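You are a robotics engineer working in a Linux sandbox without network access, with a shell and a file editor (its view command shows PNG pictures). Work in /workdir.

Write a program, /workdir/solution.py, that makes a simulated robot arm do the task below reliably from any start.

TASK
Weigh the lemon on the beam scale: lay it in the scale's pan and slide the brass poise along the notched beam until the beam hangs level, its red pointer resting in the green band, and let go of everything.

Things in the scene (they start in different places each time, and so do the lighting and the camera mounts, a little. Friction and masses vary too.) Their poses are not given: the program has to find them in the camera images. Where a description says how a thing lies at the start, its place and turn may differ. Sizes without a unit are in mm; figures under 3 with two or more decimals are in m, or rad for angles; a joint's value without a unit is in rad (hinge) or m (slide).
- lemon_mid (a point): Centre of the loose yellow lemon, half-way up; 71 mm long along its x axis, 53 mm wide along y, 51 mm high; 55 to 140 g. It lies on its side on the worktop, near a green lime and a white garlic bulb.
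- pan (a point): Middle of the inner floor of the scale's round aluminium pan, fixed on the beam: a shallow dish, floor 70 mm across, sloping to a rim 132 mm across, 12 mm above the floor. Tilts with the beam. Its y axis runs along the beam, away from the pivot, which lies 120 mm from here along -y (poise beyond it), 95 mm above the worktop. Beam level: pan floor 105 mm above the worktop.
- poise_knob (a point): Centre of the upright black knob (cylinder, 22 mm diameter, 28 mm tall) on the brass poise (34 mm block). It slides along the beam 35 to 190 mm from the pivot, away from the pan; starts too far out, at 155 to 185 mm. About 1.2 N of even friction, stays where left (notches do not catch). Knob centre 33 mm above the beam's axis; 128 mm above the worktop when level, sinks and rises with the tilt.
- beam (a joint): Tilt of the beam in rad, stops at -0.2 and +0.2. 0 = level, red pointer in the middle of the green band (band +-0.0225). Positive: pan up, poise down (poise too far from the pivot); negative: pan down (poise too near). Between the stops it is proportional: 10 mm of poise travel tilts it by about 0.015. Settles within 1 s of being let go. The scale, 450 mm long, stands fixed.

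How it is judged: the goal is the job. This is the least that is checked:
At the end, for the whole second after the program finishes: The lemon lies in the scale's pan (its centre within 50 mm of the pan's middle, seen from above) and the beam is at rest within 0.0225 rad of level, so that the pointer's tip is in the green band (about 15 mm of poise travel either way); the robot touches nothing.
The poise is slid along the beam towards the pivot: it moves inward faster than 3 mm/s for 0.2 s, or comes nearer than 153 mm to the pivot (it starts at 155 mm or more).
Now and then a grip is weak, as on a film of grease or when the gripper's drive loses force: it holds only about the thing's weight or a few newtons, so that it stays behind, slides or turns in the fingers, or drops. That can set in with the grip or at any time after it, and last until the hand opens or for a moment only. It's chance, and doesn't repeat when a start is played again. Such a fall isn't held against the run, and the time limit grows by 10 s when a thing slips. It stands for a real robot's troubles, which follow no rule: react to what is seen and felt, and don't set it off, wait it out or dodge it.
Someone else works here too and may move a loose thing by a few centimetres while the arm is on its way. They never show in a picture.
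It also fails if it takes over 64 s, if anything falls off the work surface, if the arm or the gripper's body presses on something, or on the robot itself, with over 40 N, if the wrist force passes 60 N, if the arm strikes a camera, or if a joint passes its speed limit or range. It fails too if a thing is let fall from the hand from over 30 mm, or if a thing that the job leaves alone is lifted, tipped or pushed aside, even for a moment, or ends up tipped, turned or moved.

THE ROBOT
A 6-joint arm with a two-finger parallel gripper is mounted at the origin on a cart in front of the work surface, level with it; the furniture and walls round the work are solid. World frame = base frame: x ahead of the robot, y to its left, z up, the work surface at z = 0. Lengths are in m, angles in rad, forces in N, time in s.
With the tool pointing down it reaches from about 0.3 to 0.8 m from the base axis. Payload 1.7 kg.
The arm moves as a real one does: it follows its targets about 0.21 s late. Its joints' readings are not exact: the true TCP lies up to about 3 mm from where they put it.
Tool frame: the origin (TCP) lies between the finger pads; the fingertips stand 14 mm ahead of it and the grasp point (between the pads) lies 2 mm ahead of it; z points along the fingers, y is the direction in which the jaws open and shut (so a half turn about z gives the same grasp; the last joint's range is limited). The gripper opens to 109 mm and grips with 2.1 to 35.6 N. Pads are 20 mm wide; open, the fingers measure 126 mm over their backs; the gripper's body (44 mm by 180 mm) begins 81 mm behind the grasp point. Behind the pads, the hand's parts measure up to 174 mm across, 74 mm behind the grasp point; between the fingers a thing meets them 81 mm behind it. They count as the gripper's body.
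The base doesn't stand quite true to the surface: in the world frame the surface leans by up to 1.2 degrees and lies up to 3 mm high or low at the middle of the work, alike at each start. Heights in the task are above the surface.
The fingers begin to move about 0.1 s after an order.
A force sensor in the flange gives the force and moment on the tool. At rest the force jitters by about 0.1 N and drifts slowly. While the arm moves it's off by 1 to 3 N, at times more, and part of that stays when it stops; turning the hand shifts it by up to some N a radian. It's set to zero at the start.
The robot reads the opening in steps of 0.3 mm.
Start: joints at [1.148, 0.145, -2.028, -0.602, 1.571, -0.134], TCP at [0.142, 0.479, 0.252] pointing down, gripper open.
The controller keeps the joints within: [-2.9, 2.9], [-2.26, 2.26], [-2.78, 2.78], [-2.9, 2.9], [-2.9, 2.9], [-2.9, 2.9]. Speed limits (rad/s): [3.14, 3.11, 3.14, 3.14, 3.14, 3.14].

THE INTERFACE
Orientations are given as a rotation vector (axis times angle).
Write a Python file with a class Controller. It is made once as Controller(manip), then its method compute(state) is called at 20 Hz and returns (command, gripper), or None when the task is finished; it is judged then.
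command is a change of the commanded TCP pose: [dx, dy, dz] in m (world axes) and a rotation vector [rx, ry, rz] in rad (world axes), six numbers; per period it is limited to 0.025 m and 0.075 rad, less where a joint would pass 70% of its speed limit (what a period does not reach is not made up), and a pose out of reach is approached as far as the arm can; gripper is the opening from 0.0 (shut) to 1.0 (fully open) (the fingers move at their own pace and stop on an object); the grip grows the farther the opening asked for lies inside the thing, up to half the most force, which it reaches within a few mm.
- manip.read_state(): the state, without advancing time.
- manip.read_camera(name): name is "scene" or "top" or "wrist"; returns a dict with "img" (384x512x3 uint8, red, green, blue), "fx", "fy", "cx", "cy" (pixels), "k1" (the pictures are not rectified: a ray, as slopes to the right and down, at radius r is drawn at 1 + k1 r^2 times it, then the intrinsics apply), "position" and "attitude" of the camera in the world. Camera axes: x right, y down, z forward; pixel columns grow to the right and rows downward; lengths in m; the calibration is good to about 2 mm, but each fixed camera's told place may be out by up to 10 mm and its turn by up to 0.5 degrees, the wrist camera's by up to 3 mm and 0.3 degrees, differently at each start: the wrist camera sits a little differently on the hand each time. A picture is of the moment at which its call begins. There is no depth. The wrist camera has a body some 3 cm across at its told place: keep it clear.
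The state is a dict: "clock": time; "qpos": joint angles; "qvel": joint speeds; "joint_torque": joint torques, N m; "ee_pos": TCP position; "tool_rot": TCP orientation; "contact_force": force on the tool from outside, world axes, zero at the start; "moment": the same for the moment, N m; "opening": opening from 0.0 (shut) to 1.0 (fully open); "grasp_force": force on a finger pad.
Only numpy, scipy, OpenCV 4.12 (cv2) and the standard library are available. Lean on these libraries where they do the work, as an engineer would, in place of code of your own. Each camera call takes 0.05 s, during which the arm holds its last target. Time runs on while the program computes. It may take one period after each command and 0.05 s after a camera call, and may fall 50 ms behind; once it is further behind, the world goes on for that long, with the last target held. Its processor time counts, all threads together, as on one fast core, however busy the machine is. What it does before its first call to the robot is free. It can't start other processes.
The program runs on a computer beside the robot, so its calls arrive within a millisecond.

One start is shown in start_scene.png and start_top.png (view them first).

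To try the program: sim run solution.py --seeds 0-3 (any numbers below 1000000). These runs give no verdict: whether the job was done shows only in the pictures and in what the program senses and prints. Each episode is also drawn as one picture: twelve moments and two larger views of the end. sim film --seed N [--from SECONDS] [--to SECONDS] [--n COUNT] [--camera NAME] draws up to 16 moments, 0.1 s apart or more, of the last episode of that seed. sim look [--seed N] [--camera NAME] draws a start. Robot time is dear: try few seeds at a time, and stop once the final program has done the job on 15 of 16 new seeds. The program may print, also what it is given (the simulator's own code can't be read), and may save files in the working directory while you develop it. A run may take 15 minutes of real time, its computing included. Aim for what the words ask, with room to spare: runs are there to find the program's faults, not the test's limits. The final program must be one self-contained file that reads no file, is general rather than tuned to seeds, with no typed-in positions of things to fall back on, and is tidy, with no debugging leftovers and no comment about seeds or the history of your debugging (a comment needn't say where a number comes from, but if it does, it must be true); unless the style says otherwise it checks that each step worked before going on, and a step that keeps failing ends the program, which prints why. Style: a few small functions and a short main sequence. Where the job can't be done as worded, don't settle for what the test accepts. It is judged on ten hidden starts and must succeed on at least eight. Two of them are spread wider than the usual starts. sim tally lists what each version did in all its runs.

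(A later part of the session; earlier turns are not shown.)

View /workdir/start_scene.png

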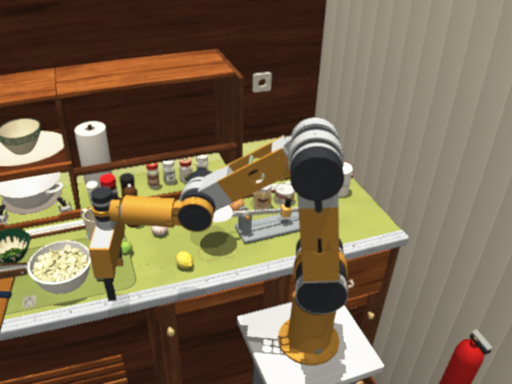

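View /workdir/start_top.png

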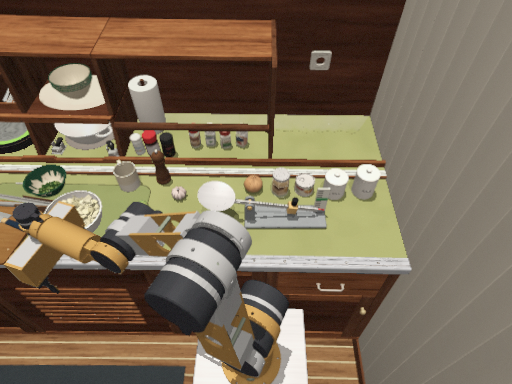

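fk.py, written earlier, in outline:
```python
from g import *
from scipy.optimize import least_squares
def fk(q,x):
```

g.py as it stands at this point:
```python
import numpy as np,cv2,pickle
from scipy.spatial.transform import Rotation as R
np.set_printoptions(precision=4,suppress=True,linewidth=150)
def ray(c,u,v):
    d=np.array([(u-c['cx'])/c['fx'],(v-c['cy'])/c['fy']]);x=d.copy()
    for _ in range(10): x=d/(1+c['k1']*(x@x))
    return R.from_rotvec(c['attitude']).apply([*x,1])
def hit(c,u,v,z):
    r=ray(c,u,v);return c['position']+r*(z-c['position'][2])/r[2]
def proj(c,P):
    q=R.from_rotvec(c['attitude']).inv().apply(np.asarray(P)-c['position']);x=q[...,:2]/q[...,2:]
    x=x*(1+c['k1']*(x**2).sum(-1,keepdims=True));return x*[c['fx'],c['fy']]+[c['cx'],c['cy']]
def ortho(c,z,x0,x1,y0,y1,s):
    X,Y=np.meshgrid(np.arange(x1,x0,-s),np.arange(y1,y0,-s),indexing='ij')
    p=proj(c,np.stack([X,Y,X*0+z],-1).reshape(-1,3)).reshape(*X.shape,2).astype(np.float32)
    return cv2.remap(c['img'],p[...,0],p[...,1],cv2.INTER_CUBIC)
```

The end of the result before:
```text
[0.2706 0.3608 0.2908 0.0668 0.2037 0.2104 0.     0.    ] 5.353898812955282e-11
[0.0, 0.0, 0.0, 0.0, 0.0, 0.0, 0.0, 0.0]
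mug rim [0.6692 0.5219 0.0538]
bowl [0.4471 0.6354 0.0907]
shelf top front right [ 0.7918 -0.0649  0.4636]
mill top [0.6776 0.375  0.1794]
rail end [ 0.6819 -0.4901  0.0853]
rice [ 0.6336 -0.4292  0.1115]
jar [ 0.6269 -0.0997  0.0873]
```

```bash
cd /workdir; cat > ik.py <<'E'
from fk import *
x=np.load('d/fk.npy')
def down(yaw,pitch=0): return R.from_euler('z',yaw)*R.from_euler('y',-pitch)*R.from_euler('x',np.pi)
def ik(p,r,q0=None):
    def f(q):
        a,b=fk(q,x);return np.r_[a-p,.2*(b*r.inv()).as_rotvec()]
    s=least_squares(f,q0 if q0 is not None else [np.arctan2(p[1],p[0])-.2,.1,-2.2,-.8,1.57,0]);return s.x,round(s.cost,6)
cam=np.array([.0792,-.0103,-.1478])
if __name__=='__main__':
  for bx in (.38,.45,.52):
    for by in (-.18,-.3,-.42):
      for pit,back,up in((.6,.15,.22),(.7,.17,.21)):
        r=down(0,pit);p=np.array([bx-back,by+.03,.095+up])-r.apply(cam);print(bx,by,pit,p,*ik(p,r))
  for y in (.4,.12,-.14):
    for cx in (.36,.42):
      r=down(0,.28);p=np.array([cx,y,.46])-r.apply(cam);print(p,*ik(p,r))
E
python3 ik.py
python3 -c "
from g import *
st,o=pickle.load(open('d/p0.pkl','rb'));c=o['top']
fs=[l.split()[-1] for l in open('looks.txt')]
for i,f in enumerate(fs):
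  h=cv2.cvtColor(cv2.imread(f),cv2.COLOR_BGR2HSV).astype(int)
  m=((h[...,0]>55)&(h[...,0]<85)&(h[...,1]>70)).astype(np.uint8);m[:170]=0;m[250:]=0;m[:,:280]=0
  v,u=np.nonzero(m);print(i+4,len(u),hit(c,np.median(u),np.median(v),.095) if len(u) else '')
"
```

```text
0.38 -0.18 0.6 [ 0.2481 -0.1603  0.1483] [-1.2033 -2.7285 -3.1416  0.7298  2.142  -1.0343] 0.000725
0.38 -0.18 0.7 [ 0.2446 -0.1603  0.1409] [-1.3056 -2.5955 -3.1416  0.6659  2.2525 -1.1409] 0.000351
0.38 -0.3 0.6 [ 0.2481 -0.2803  0.1483] [-1.3568  0.6463 -2.9115 -2.1312  2.1553 -1.3134] 0.0
0.38 -0.3 0.7 [ 0.2446 -0.2803  0.1409] [-1.4237  0.8908 -2.9605 -2.4033  2.2617 -1.3794] 0.0
0.38 -0.42 0.6 [ 0.2481 -0.4003  0.1483] [-1.4179  0.4922 -2.504  -1.5292  2.1628 -1.3862] 0.0
0.38 -0.42 0.7 [ 0.2446 -0.4003  0.1409] [-1.4665  0.5687 -2.531  -1.6164  2.2662 -1.4348] 0.0
0.45 -0.18 0.6 [ 0.3181 -0.1603  0.1483] [-0.9276  1.9949 -3.1416 -3.9585  2.0358 -0.8319] 1.9e-05
0.45 -0.18 0.7 [ 0.3146 -0.1603  0.1409] [-1.0098  2.439  -3.1416 -4.4344  2.1476 -0.8812] 0.0
0.45 -0.3 0.6 [ 0.3181 -0.2803  0.1483] [-1.1483  2.4693 -3.5226 -4.6946  2.1118 -1.072 ] 0.0
0.45 -0.3 0.7 [ 0.3146 -0.2803  0.1409] [-1.2045  0.9262 -2.7882 -2.4366  2.2162 -1.1059] 0.0
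0.45 -0.42 0.6 [ 0.3181 -0.4003  0.1483] [-1.2589  0.6005 -2.4071 -1.6438  2.1381 -1.1984] 0.0
0.45 -0.42 0.7 [ 0.3146 -0.4003  0.1409] [-1.3031  0.6924 -2.4348 -1.7756  2.2412 -1.2264] 0.0
0.52 -0.18 0.6 [ 0.3881 -0.1603  0.1483] [-0.7518  2.7233 -3.4819 -5.0979  1.9667 -0.6572] 0.0
0.52 -0.18 0.7 [ 0.3846 -0.1603  0.1409] [-0.7994  1.285  -2.7875 -3.0327  2.0509 -0.6665] 0.0
0.52 -0.3 0.6 [ 0.3881 -0.2803  0.1483] [-0.9782  0.7475 -2.5764 -2.118   2.0582 -0.8865] 0.0
0.52 -0.3 0.7 [ 0.3846 -0.2803  0.1409] [-1.0234  0.9092 -2.5919 -2.3434  2.1533 -0.898 ] 0.0
0.52 -0.42 0.6 [ 0.3881 -0.4003  0.1483] [-1.1176  0.688  -2.2686 -1.6769  2.1032 -1.0377] 0.0
0.52 -0.42 0.7 [ 0.3846 -0.4003  0.1409] [-1.1564  0.7821 -2.2926 -1.8308  2.2015 -1.0489] 0.0
[0.3247 0.3897 0.2961] [ 0.8288  0.0884 -2.1093 -0.8188  1.3656  0.809 ] 0.0
[0.3847 0.3897 0.2961] [ 0.7415  0.1896 -2.0012 -0.8289  1.383   0.7217] 0.0
[0.3247 0.1097 0.2961] [ 0.1565 -0.4768 -2.5839 -0.813   1.5277  0.1505] 0.0
[0.3847 0.1097 0.2961] [ 0.1289 -0.2459 -2.4761 -0.9372  1.5353  0.1239] 0.0
[ 0.3247 -0.1503  0.2961] [-0.7335 -0.4446 -2.5202 -0.7152  1.7569 -0.7138] 0.0
[ 0.3847 -0.1503  0.2961] [-0.6183 -0.2257 -2.4229 -0.8566  1.7317 -0.5996] 0.0
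4 21 [ 0.4375 -0.1889  0.095 ]
5 18 [ 0.3751 -0.3109  0.095 ]
6 11 [ 0.4309 -0.2929  0.095 ]
7 25 [ 0.4875 -0.2007  0.095 ]
8 19 [ 0.4433 -0.288   0.095 ]
9 20 [ 0.4106 -0.3912  0.095 ]
10 14 [ 0.4195 -0.2611  0.095 ]
11 21 [ 0.3686 -0.2544  0.095 ]
12 20 [ 0.4379 -0.172   0.095 ]
13 14 [ 0.4246 -0.3939  0.095 ]
14 19 [ 0.4388 -0.3076  0.095 ]
15 13 [ 0.3779 -0.3637  0.095 ]
16 15 [ 0.457  -0.4086  0.095 ]
17 14 [ 0.487  -0.3906  0.095 ]
18 21 [ 0.4395 -0.2773  0.095 ]
19 17 [ 0.3979 -0.1618  0.095 ]
20 10 [ 0.4807 -0.3019  0.095 ]
21 19 [ 0.3978 -0.3443  0.095 ]
22 21 [ 0.455  -0.3202  0.095 ]
23 17 [ 0.4709 -0.1853  0.095 ]
24 5 [ 0.4324 -0.2324  0.095 ]
25 9 [ 0.4425 -0.3217  0.095 ]
26 10 [ 0.4506 -0.3314  0.095 ]
27 15 [ 0.3815 -0.3774  0.095 ]
28 22 [ 0.4307 -0.3047  0.095 ]
29 17 [ 0.4244 -0.4022  0.095 ]
30 21 [ 0.4104 -0.3099  0.095 ]
31 19 [ 0.4684 -0.2847  0.095 ]
32 22 [ 0.4338 -0.1716  0.095 ]
33 22 [ 0.3569 -0.3646  0.095 ]
```

```bash
cd /workdir; python3 -c "
from ik import *
st,o=pickle.load(open('d/p0.pkl','rb'))
for z in(-.85,-.9):print(hit(o['top'],360,325,z),hit(o['top'],380,375,z))
print(hit(o['top'],385,60,0.3),hit(o['top'],369,103,0.))
for bx,by in((.34,-.15),(.36,-.25),(.40,-.16),(.5,-.17),(.35,-.42),(.5,-.42)):
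  for roll in(0,.15):
    r=R.from_euler('y',-roll)*down(np.pi/2);p=np.array([bx-.16,by+.04,.095+.22])-r.apply(cam);print(bx,by,roll,p,*ik(p,r,[-1,0,-2.4,-.8,1.57,-2.4]))
  for yaw in(1.2,):
    r=down(yaw);p=np.array([bx-.16,by+.04,.095+.22])-r.apply(cam);print(bx,by,'yaw',p,*ik(p,r,[-1,0,-2.4,-.8,1.57,-2.4]))
"
```

```text
[ 0.3063 -0.5247 -0.85  ] [ 0.0739 -0.5772 -0.85  ]
[ 0.3206 -0.5373 -0.9   ] [ 0.0824 -0.5911 -0.9   ]
[ 0.9372 -0.494   0.3   ] [ 1.0462 -0.5235  0.    ]
0.34 -0.15 0 [ 0.1903 -0.1892  0.1672] [-1.0342 -0.3254 -2.8364 -0.9402  1.5708 -2.6049] 0.0
0.34 -0.15 0.15 [ 0.2123 -0.1892  0.1704] [-1.0662 -0.2378 -2.8974 -1.1617  1.702  -2.6322] 0.0
0.34 -0.15 yaw [ 0.1609 -0.1875  0.1672] [-1.1355 -0.4603 -2.8696 -0.8385  1.5708 -2.3355] 0.0
0.36 -0.25 0 [ 0.2103 -0.2892  0.1672] [-1.13    0.0152 -2.6162 -1.0606  1.5708 -2.7008] 0.0
0.36 -0.25 0.15 [ 0.2323 -0.2892  0.1704] [-1.1548  0.0608 -2.654  -1.2051  1.7079 -2.7214] 0.0
0.36 -0.25 yaw [ 0.1809 -0.2875  0.1672] [-1.2072 -0.0362 -2.6662 -1.0592  1.5708 -2.4072] 0.0
0.4 -0.16 0 [ 0.2503 -0.1992  0.1672] [-0.8826 -0.1001 -2.7192 -1.0483  1.5708 -2.4534] 0.0
0.4 -0.16 0.15 [ 0.2723 -0.1992  0.1704] [-0.9065 -0.0022 -2.781  -1.3009  1.6887 -2.4718] 0.0
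0.4 -0.16 yaw [ 0.2209 -0.1975  0.1672] [-0.9571 -0.1895 -2.7774 -1.0171  1.5708 -2.1571] 0.0
0.5 -0.17 0 [ 0.3503 -0.2092  0.1672] [-0.7029  0.1407 -2.4664 -1.0363  1.5708 -2.2737] 0.0
0.5 -0.17 0.15 [ 0.3723 -0.2092  0.1704] [-0.7184  0.2173 -2.5214 -1.2812  1.6693 -2.2836] 0.0
0.5 -0.17 yaw [ 0.3209 -0.2075  0.1672] [-0.7498  0.0792 -2.5445 -1.053   1.5708 -1.9498] 0.0
0.35 -0.42 0 [ 0.2003 -0.4592  0.1672] [-1.2933  0.3372 -2.1658 -0.9322  1.5708 -2.8641] 0.0
0.35 -0.42 0.15 [ 0.2223 -0.4592  0.1704] [-1.3117  0.3495 -2.1863 -1.0037  1.7158 -2.8797] 0.0
0.35 -0.42 yaw [ 0.1709 -0.4575  0.1672] [-1.3506  0.3119 -2.2081 -0.9492  1.5708 -2.5506] 0.0
0.5 -0.42 0 [ 0.3503 -0.4592  0.1672] [-1.0351  0.4907 -1.8932 -0.8131  1.5708 -2.6059] 0.0
0.5 -0.42 0.15 [ 0.3723 -0.4592  0.1704] [-1.0494  0.5122 -1.9269 -0.9435  1.7007 -2.6153] 0.0
0.5 -0.42 yaw [ 0.3209 -0.4575  0.1672] [-1.079   0.4531 -1.9622 -0.8445  1.5708 -2.279 ] 0.0
```

```bash
cd /workdir; cat > base.py <<'E'
import cv2
import numpy as np
from scipy import ndimage
from scipy.spatial.transform import Rotation

PERIOD = 0.05
FULL_OPENING = 0.109

class Failure(Exception):
    """A step cannot be done; the program ends."""

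def attitude(pose):
    """Tool orientation of a pose (x, y, z, yaw, pitch, roll); zero angles point down."""
    return Rotation.from_euler("ZYX", [pose[3], -pose[4], np.pi + pose[5]])

class Arm:
    def __init__(self, manip):
        self.manip = manip
        self.state = manip.read_state()
        self.pose = self.measured(0.0)
        self.opening = FULL_OPENING
    def measured(self, near_yaw):
        upright = Rotation.from_rotvec(self.state["tool_rot"]) * Rotation.from_euler("x", np.pi)
        yaw, pitch, roll = upright.as_euler("ZYX")
        yaw += 2 * np.pi * round((near_yaw - yaw) / (2 * np.pi))
        return np.r_[self.state["ee_pos"], yaw, -pitch, roll]
    def step(self, pose):
        turn = (attitude(pose) * attitude(self.pose).inv()).as_rotvec()
        command = np.r_[pose[:3] - self.pose[:3], turn]
        self.pose = pose
        yield command, self.opening / FULL_OPENING
    def wait(self, seconds):
        for _ in range(round(seconds / PERIOD)):
            yield from self.step(self.pose)
    def move(self, goal, speed=0.4):
        start = self.pose;goal=np.array(goal,float)
        change = goal - start
        seconds = np.linalg.norm(np.r_[change[:3] / speed, change[3:] / [1.35, 0.8, 0.8]])
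        rate = np.convolve(np.ones(int(seconds / PERIOD) + 1), np.ones(6))
        for share in np.cumsum(rate) / rate.sum():
            yield from self.step(start + share * change)
        yield from self.wait(.3)
        print(round(self.state['clock'],2),goal.round(3),(self.measured(goal[3])-goal).round(4),self.state['qpos'].round(2))
E
cat base.py > p2.py; cat >> p2.py <<'E'
import pickle,os
np.set_printoptions(suppress=True,linewidth=170)
class Controller:
    def __init__(s,m): s.m=m;s.a=Arm(m);s.g=s.main();s.pics=[]
    def compute(s,st):
        s.a.state=st
        return next(s.g,None)
    def snap(s): s.pics.append(s.m.read_camera('wrist'))
    def main(s):
        a=s.a
        top=s.m.read_camera('top')
        for y in(.38,.12,-.14):
            yield from a.move([.37,y,.29,0,.33,0]);s.snap()
        c=s.pics[-1];h=cv2.cvtColor(c['img'],cv2.COLOR_RGB2HSV)
        m=(((h[...,0]<5)|(h[...,0]>172))&(h[...,1]>170)&(h[...,2]>110)).astype(np.uint8);m[:90]=0;m[290:]=0;m[:,:250]=0
        v,u=np.nonzero(m);r=Rotation.from_rotvec(c['attitude']).apply([(np.median(u)-c['cx'])/c['fx'],(np.median(v)-c['cy'])/c['fy'],1]);t=c['position']+r*(.043-c['position'][2])/r[2];print(t,len(u))
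        for back,z in((.06,.2),(.15,.17),(.19,.12)):
            if np.hypot(t[0]-back,t[1])>.3:
                yield from a.move([t[0]-back,t[1],z,1.4,0,0]);s.snap()
        n=len([f for f in os.listdir('d') if f.startswith('s')])
        pickle.dump(s.pics,open(f'd/s{n}.pkl','wb'))
        if n==0:
          yield from a.move([.3,-.2,.25,0,0,0])
          a.opening=0
          for x,y in((.36,-.36),(.37,.12),(.6,.17),(.37,.42)):
            yield from a.move([x,y,.23,0,0,0]);yield from a.move([x,y,.03,0,0,0]);yield from a.wait(.3)
            f0=a.state['contact_force'][2]
            while a.state['contact_force'][2]-f0<4 and a.pose[2]>0: yield from a.step(a.pose-[0,0,.0005,0,0,0])
            print('touch',a.state['ee_pos']-[0,0,.014])
            yield from a.move([x,y,.23,0,0,0])
E
sim run p2.py --seeds 1; for s in 23 25 12 20 6; do sim run p2.py --seeds $s | grep -v drawn; done
python3 -c "
from g import *
rows=[]
for n in range(6):
  P=pickle.load(open(f'd/s{n}.pkl','rb'));im=[p['img'][...,::-1] for p in P]
  rows.append(np.hstack(im[:3]+[im[-2]]))
cv2.imwrite('m.png',cv2.resize(np.vstack(rows),None,fx=.85,fy=.85,interpolation=cv2.INTER_AREA))"
```

View /workdir/m.png

```text
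seed 1: ran (30.7 s)
  peaks (forces smoothed over 0.04 s; joint_speed as a share of its limit): {'wrist_N': 41.64, 'joint_speed': 0.67}
  printed:
    1.85 [0.37 0.38 0.29 0.   0.33 0.  ] [-0.0021  0.0003  0.0004  0.0082 -0.0015 -0.0009] [ 0.76  0.16 -2.1  -0.94  1.35  0.73]
    3.15 [0.37 0.12 0.29 0.   0.33 0.  ] [ 0.0013  0.0024  0.0014 -0.003   0.0029 -0.0006] [ 0.18 -0.25 -2.56 -1.07  1.51  0.17]
    4.45 [ 0.37 -0.14  0.29  0.    0.33  0.  ] [-0.0004  0.0032  0.0014 -0.0003  0.0048 -0.0029] [-0.63 -0.28 -2.53 -0.96  1.76 -0.6 ]
    [ 0.49696982 -0.38174623  0.043     ] 26
    6.35 [ 0.437 -0.382  0.2    1.4    0.     0.   ] [-0.0005  0.0031 -0.0002 -0.0074  0.0085  0.0032] [-0.83  0.43 -1.84 -0.69  1.58 -2.22]
    7.2 [ 0.347 -0.382  0.17   1.4    0.     0.   ] [ 0.0026 -0.0004  0.0008 -0.0007  0.0031  0.0005] [-0.96  0.36 -2.1  -0.89  1.57 -2.36]
    8.0 [ 0.307 -0.382  0.12   1.4    0.     0.   ] [ 0.0016 -0.0002  0.0038 -0.0002 -0.0004 -0.0023] [-1.03  0.45 -2.25 -1.12  1.57 -2.43]
    9.8 [ 0.3  -0.2   0.25  0.    0.    0.  ] [-0.0009 -0.0012 -0.0018  0.0072  0.0011  0.0005] [-0.78 -0.26 -2.41 -0.59  1.57 -0.79]
    10.8 [ 0.36 -0.36  0.23  0.    0.    0.  ] [-0.0006  0.0043  0.0006  0.0005 -0.0003  0.0022] [-0.91  0.2  -2.05 -0.68  1.57 -0.91]
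    11.9 [ 0.36 -0.36  0.03  0.    0.    0.  ] [ 0.0014 -0.0007  0.0037  0.0001  0.003  -0.002 ] [-0.92  0.77 -2.2  -1.4   1.57 -0.92]
    touch [ 0.36010333 -0.35966852  0.00235505]
    14.95 [ 0.36 -0.36  0.23  0.    0.    0.  ] [ 0.001  -0.0007 -0.0027  0.0002  0.0037 -0.0024] [-0.92  0.22 -2.05 -0.7   1.57 -0.92]
    16.75 [0.37 0.12 0.23 0.   0.   0.  ] [-0.0012 -0.0025  0.0006  0.0006 -0.0003  0.0007] [ 0.13 -0.12 -2.4  -0.7   1.57  0.13]
    17.85 [0.37 0.12 0.03 0.   0.   0.  ] [ 0.0019  0.0001  0.0034 -0.0014  0.0008  0.0001] [ 0.14  0.79 -2.61 -1.83  1.57  0.14]
    touch [0.3702726  0.12038399 0.00553711]
    20.75 [0.37 0.12 0.23 0.   0.   0.  ] [ 0.0025  0.0008 -0.009   0.0002  0.0075  0.0001] [ 0.14 -0.08 -2.41 -0.77  1.57  0.14]
    21.9 [0.6  0.17 0.23 0.   0.   0.  ] [-0.0014 -0.0002 -0.0069  0.0003  0.0028 -0.0005] [ 0.17  0.49 -1.65 -0.57  1.57  0.17]
    23.0 [0.6  0.17 0.03 0.   0.   0.  ] [ 0.0017  0.0006 -0.0038  0.0002  0.002  -0.0006] [ 0.17  0.9  -1.76 -1.09  1.57  0.17]
    touch [0.5999066  0.17036063 0.00292234]
    25.2 [0.6  0.17 0.23 0.   0.   0.  ] [ 0.0005  0.0005 -0.0119 -0.0002  0.0003 -0.0006] [ 0.17  0.5  -1.65 -0.58  1.57  0.17]
    26.6 [0.37 0.42 0.23 0.   0.   0.  ] [ 0.0011 -0.002  -0.0059  0.0012  0.0006 -0.0003] [ 0.73  0.34 -1.88 -0.65  1.57  0.72]
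    27.7 [0.37 0.42 0.03 0.   0.   0.  ] [ 0.002   0.001  -0.004  -0.0012  0.0027  0.0009] [ 0.73  0.83 -2.01 -1.27  1.57  0.73]
    touch [0.3709136  0.42068127 0.00882506]
    29.4 [0.37 0.42 0.23 0.   0.   0.  ] [ 0.0002  0.     -0.0122 -0.0001 -0.0001 -0.002 ] [ 0.73  0.35 -1.89 -0.67  1.57  0.73]
seed 1 drawn, picture: /workdir/pics/film_3_1.png
1 run
seed 23: ran (9.25 s)
  peaks (forces smoothed over 0.04 s; joint_speed as a share of its limit): {'wrist_N': 1.14, 'joint_speed': 0.38}
  printed:
    1.85 [0.37 0.38 0.29 0.   0.33 0.  ] [-0.0021  0.0003  0.0004  0.0082 -0.0015 -0.0009] [ 0.76  0.16 -2.1  -0.94  1.35  0.73]
    3.15 [0.37 0.12 0.29 0.   0.33 0.  ] [ 0.0013  0.0024  0.0014 -0.0031  0.0029 -0.0006] [ 0.18 -0.25 -2.56 -1.07  1.51  0.17]
    4.45 [ 0.37 -0.14  0.29  0.    0.33  0.  ] [-0.0004  0.0032  0.0014 -0.0003  0.0048 -0.0028] [-0.63 -0.28 -2.53 -0.96  1.76 -0.6 ]
    [ 0.48567796 -0.21810681  0.043     ] 54
    6.25 [ 0.426 -0.218  0.2    1.4    0.     0.   ] [-0.0015  0.0006  0.0001 -0.0114  0.0075  0.0037] [-0.62  0.2  -2.19 -0.81  1.58 -2.01]
    7.1 [ 0.336 -0.218  0.17   1.4    0.     0.   ] [0.0036 0.0005 0.0012 0.002  0.0028 0.0005] [-0.74  0.11 -2.47 -1.01  1.57 -2.14]
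    7.9 [ 0.296 -0.218  0.12   1.4    0.     0.   ] [ 0.0018 -0.      0.003  -0.      0.0007 -0.0021] [-0.82  0.28 -2.66 -1.36  1.57 -2.22]
1 run
seed 25: ran (9.3 s)
  peaks (forces smoothed over 0.04 s; joint_speed as a share of its limit): {'wrist_N': 1.14, 'joint_speed': 0.43}
  printed:
    1.85 [0.37 0.38 0.29 0.   0.33 0.  ] [-0.0021  0.0003  0.0004  0.0082 -0.0015 -0.0009] [ 0.76  0.16 -2.1  -0.94  1.35  0.73]
    3.15 [0.37 0.12 0.29 0.   0.33 0.  ] [ 0.0013  0.0024  0.0014 -0.0031  0.0029 -0.0006] [ 0.18 -0.25 -2.56 -1.07  1.51  0.17]
    4.45 [ 0.37 -0.14  0.29  0.    0.33  0.  ] [-0.0004  0.0032  0.0014 -0.0003  0.0048 -0.0028] [-0.63 -0.28 -2.53 -0.96  1.76 -0.6 ]
    [ 0.45666203 -0.34326228  0.043     ] 35
    6.3 [ 0.397 -0.343  0.2    1.4    0.     0.   ] [-0.0004  0.003  -0.0001 -0.0078  0.0087  0.0032] [-0.84  0.3  -2.04 -0.77  1.58 -2.23]
    7.15 [ 0.307 -0.343  0.17   1.4    0.     0.   ] [ 0.0026 -0.0004  0.0009 -0.0008  0.0031  0.0005] [-0.98  0.25 -2.29 -0.96  1.57 -2.38]
    7.95 [ 0.267 -0.343  0.12   1.4    0.     0.   ] [ 0.0016 -0.0002  0.0035 -0.0002 -0.0003 -0.0021] [-1.06  0.37 -2.43 -1.23  1.57 -2.46]
1 run
seed 12: ran (9.25 s)
  peaks (forces smoothed over 0.04 s; joint_speed as a share of its limit): {'wrist_N': 1.04, 'joint_speed': 0.38}
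  printed:
    1.85 [0.37 0.38 0.29 0.   0.33 0.  ] [-0.0021  0.0003  0.0004  0.0082 -0.0015 -0.0009] [ 0.76  0.16 -2.1  -0.94  1.35  0.73]
    3.15 [0.37 0.12 0.29 0.   0.33 0.  ] [ 0.0013  0.0024  0.0014 -0.0031  0.0029 -0.0006] [ 0.18 -0.25 -2.56 -1.07  1.51  0.17]
    4.45 [ 0.37 -0.14  0.29  0.    0.33  0.  ] [-0.0004  0.0032  0.0014 -0.0003  0.0048 -0.0029] [-0.63 -0.28 -2.53 -0.96  1.76 -0.6 ]
    [ 0.46987584 -0.19362668  0.043     ] 56
    6.25 [ 0.41  -0.194  0.2    1.4    0.     0.   ] [-0.001   0.0002  0.0006 -0.0114  0.0069  0.0027] [-0.59  0.14 -2.27 -0.83  1.58 -1.98]
    7.1 [ 0.32  -0.194  0.17   1.4    0.     0.   ] [0.0032 0.0007 0.001  0.002  0.0032 0.0012] [-0.72  0.05 -2.55 -1.03  1.57 -2.12]
    7.9 [ 0.28  -0.194  0.12   1.4    0.     0.   ] [ 0.0017  0.0001  0.0026 -0.      0.0012 -0.0015] [-0.8   0.25 -2.75 -1.42  1.57 -2.2 ]
1 run
seed 20: ran (9.3 s)
  peaks (forces smoothed over 0.04 s; joint_speed as a share of its limit): {'wrist_N': 1.13, 'joint_speed': 0.41}
  printed:
    1.85 [0.37 0.38 0.29 0.   0.33 0.  ] [-0.0021  0.0003  0.0004  0.0082 -0.0015 -0.0009] [ 0.76  0.16 -2.1  -0.94  1.35  0.73]
    3.15 [0.37 0.12 0.29 0.   0.33 0.  ] [ 0.0013  0.0024  0.0014 -0.0031  0.0029 -0.0006] [ 0.18 -0.25 -2.56 -1.07  1.51  0.17]
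    4.45 [ 0.37 -0.14  0.29  0.    0.33  0.  ] [-0.0004  0.0032  0.0014 -0.0003  0.0048 -0.0028] [-0.63 -0.28 -2.53 -0.96  1.76 -0.6 ]
    [ 0.48838683 -0.32124894  0.043     ] 48
    6.3 [ 0.428 -0.321  0.2    1.4    0.     0.   ] [-0.0006  0.0028 -0.0001 -0.0077  0.0083  0.0035] [-0.77  0.33 -2.   -0.75  1.58 -2.16]
    7.15 [ 0.338 -0.321  0.17   1.4    0.     0.   ] [ 0.0027 -0.0005  0.0009 -0.0008  0.003   0.0005] [-0.9   0.26 -2.27 -0.95  1.57 -2.3 ]
    7.95 [ 0.298 -0.321  0.12   1.4    0.     0.   ] [ 0.0017 -0.0002  0.0035 -0.0002 -0.0002 -0.0024] [-0.97  0.37 -2.42 -1.22  1.57 -2.37]
1 run
seed 6: ran (9.3 s)
  peaks (forces smoothed over 0.04 s; joint_speed as a share of its limit): {'wrist_N': 1.13, 'joint_speed': 0.42}
  printed:
    1.85 [0.37 0.38 0.29 0.   0.33 0.  ] [-0.0021  0.0003  0.0004  0.0082 -0.0015 -0.0009] [ 0.76  0.16 -2.1  -0.94  1.35  0.73]
    3.15 [0.37 0.12 0.29 0.   0.33 0.  ] [ 0.0013  0.0024  0.0014 -0.0031  0.0029 -0.0006] [ 0.18 -0.25 -2.56 -1.07  1.51  0.17]
    4.45 [ 0.37 -0.14  0.29  0.    0.33  0.  ] [-0.0004  0.0032  0.0014 -0.0003  0.0048 -0.0028] [-0.63 -0.28 -2.53 -0.96  1.76 -0.6 ]
    [ 0.44525817 -0.31299164  0.043     ] 34
    6.3 [ 0.385 -0.313  0.2    1.4    0.     0.   ] [-0.0003  0.0028 -0.     -0.0077  0.0085  0.0032] [-0.82  0.24 -2.13 -0.8   1.58 -2.21]
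    7.15 [ 0.295 -0.313  0.17   1.4    0.     0.   ] [ 0.0027 -0.0005  0.001  -0.0008  0.0031  0.0005] [-0.97  0.18 -2.38 -0.99  1.57 -2.37]
    7.95 [ 0.255 -0.313  0.12   1.4    0.     0.   ] [ 0.0016 -0.0002  0.0033 -0.0002 -0.0001 -0.002 ] [-1.05  0.32 -2.54 -1.29  1.57 -2.45]
1 run
```

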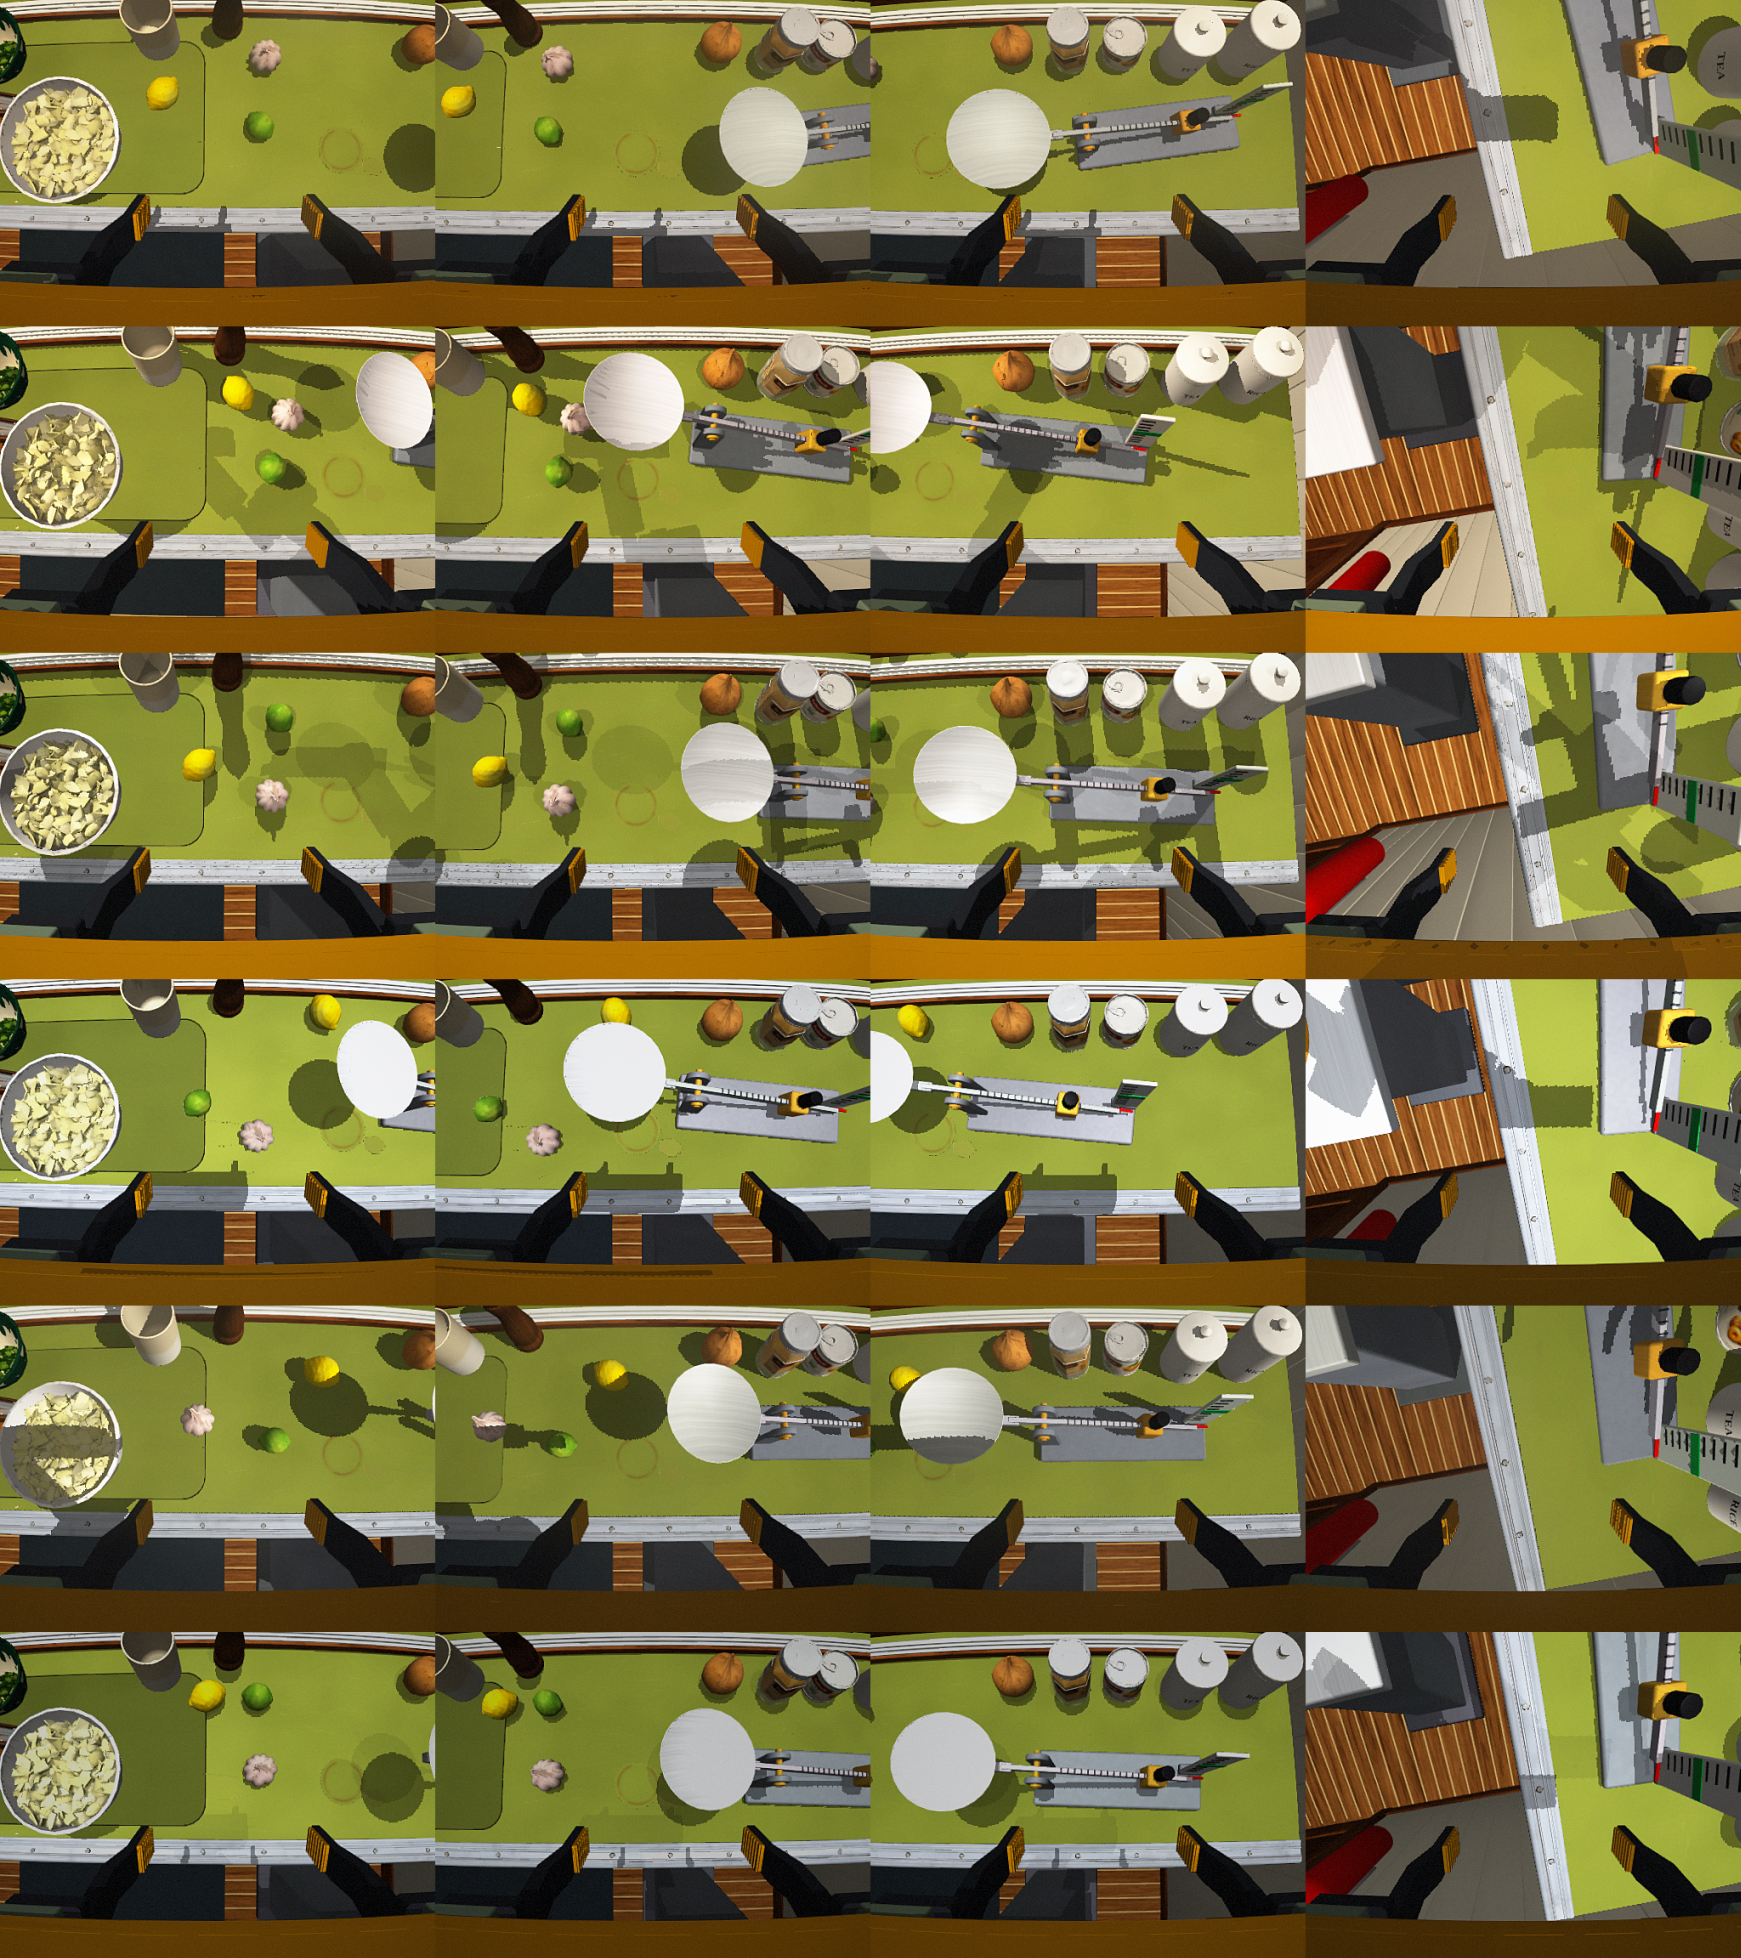

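```bash
cd /workdir; cat > c.py <<'E'
from g import *
rows=[]
for n in range(6):
  P=pickle.load(open(f'd/s{n}.pkl','rb'))
  h=cv2.cvtColor(cv2.GaussianBlur(P[0]['img'],(3,3),0).astype(np.float32)/255,cv2.COLOR_RGB2HSV)
  m=(h[...,0]>50)&(h[...,0]<90)&(h[...,1]>.4);w=np.median(h[m],0);print(n,w,np.percentile(h[m][:,0],[2,10,90,98]),np.percentile(h[m][:,1],[2,10,90,98]))
  im=[]
  for p in (P[0],P[2],P[-2]):
    h=cv2.cvtColor(cv2.GaussianBlur(p['img'],(3,3),0).astype(np.float32)/255,cv2.COLOR_RGB2HSV)
    a=cv2.applyColorMap(np.clip((h[...,0]-w[0]+32)*4,0,255).astype(np.uint8),cv2.COLORMAP_TURBO);a[h[...,1]<.35]=0
    im.append(a[:260])
    if p is P[0]: im.append(cv2.applyColorMap((h[...,1]*255).astype(np.uint8),cv2.COLORMAP_TURBO)[:260])
  rows.append(np.hstack(im))
  h=cv2.cvtColor(P[0]['img'].astype(np.float32)/255,cv2.COLOR_RGB2HSV)
  u,v=[(162,93),(237,392-326.4),(199,765-652.8),(326,1012-979.2),(321,1370-1305.6),(207,1696-1632)][n];u=int(u/.85);v=int(v/.85)
  print(' lemon',np.percentile(h[v-12:v+12,u-12:u+12].reshape(-1,3),[3,50,97],axis=0).T.ravel())
  h=cv2.cvtColor(P[-2]['img'].astype(np.float32)/255,cv2.COLOR_RGB2HSV)[20:110,380:450];h=h[(h[...,1]>.6)&(h[...,0]<55)&(h[...,2]>.25)]
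  print(' brass',np.percentile(h,[3,50,97],axis=0).T.ravel())
cv2.imwrite('m.png',np.vstack(rows))
E
python3 c.py
```

View /workdir/m.png

```text
0 [61.1765  0.6746  0.5725] [52.0755 60.     62.6087 64.4211] [0.4676 0.6415 0.6933 0.7618]
 lemon [47.128  51.8743 54.6064  0.8368  1.      1.      0.6667  0.9059  0.949 ]
 brass [29.4938 35.102  40.307   0.6125  0.7619  0.8213  0.3294  0.7176  0.9765]
1 [61.0811  0.6821  0.5922] [53.8889 60.     61.9149 63.8479] [0.5556 0.6642 0.6981 0.8062]
 lemon [46.9959 55.4032 57.8719  0.962   1.      1.      0.7735  0.9765  0.9961]
 brass [32.7273 37.8947 44.8457  0.7052  0.8284  0.9231  0.2588  0.4118  0.9647]
2 [64.2424  0.6667  0.5765] [51.25   62.3301 66.0606 67.347 ] [0.4392 0.6471 0.6824 0.7822]
 lemon [47.4311 54.0906 58.3132  0.819   1.      1.      0.5451  0.9275  0.9765]
 brass [36.2963 40.2685 53.2069  0.7246  0.7922  0.8991  0.3672  0.6157  1.    ]
3 [67.1187  0.6354  0.6627] [55.5555 66.     68.7805 69.7675] [0.5632 0.6197 0.6524 0.7912]
 lemon [50.7438 54.9542 59.1827  0.7852  0.9222  1.      0.4529  0.8784  0.949 ]
 brass [33.     38.4    54.5143  0.6667  0.759   0.9     0.2902  0.5431  1.    ]
4 [65.2747  0.6309  0.5529] [52.     63.8462 66.5218 68.7805] [0.4234 0.6    0.6528 0.7078]
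 lemon [46.8209 50.8573 55.1189  0.8708  1.      1.      0.3922  0.7412  0.9412]
 brass [33.0555 37.2973 40.4166  0.7162  0.8025  0.8821  0.2902  0.4667  0.898 ]
5 [67.2727  0.6645  0.5686] [54.4737 66.     68.8525 70.    ] [0.4615 0.6436 0.6821 0.803 ]
 lemon [49.6552 56.2506 61.1707  0.8616  1.      1.      0.5059  0.7922  0.8118]
 brass [36.6863 41.4634 46.8408  0.7081  0.8     0.9205  0.2549  0.6     0.9373]
```

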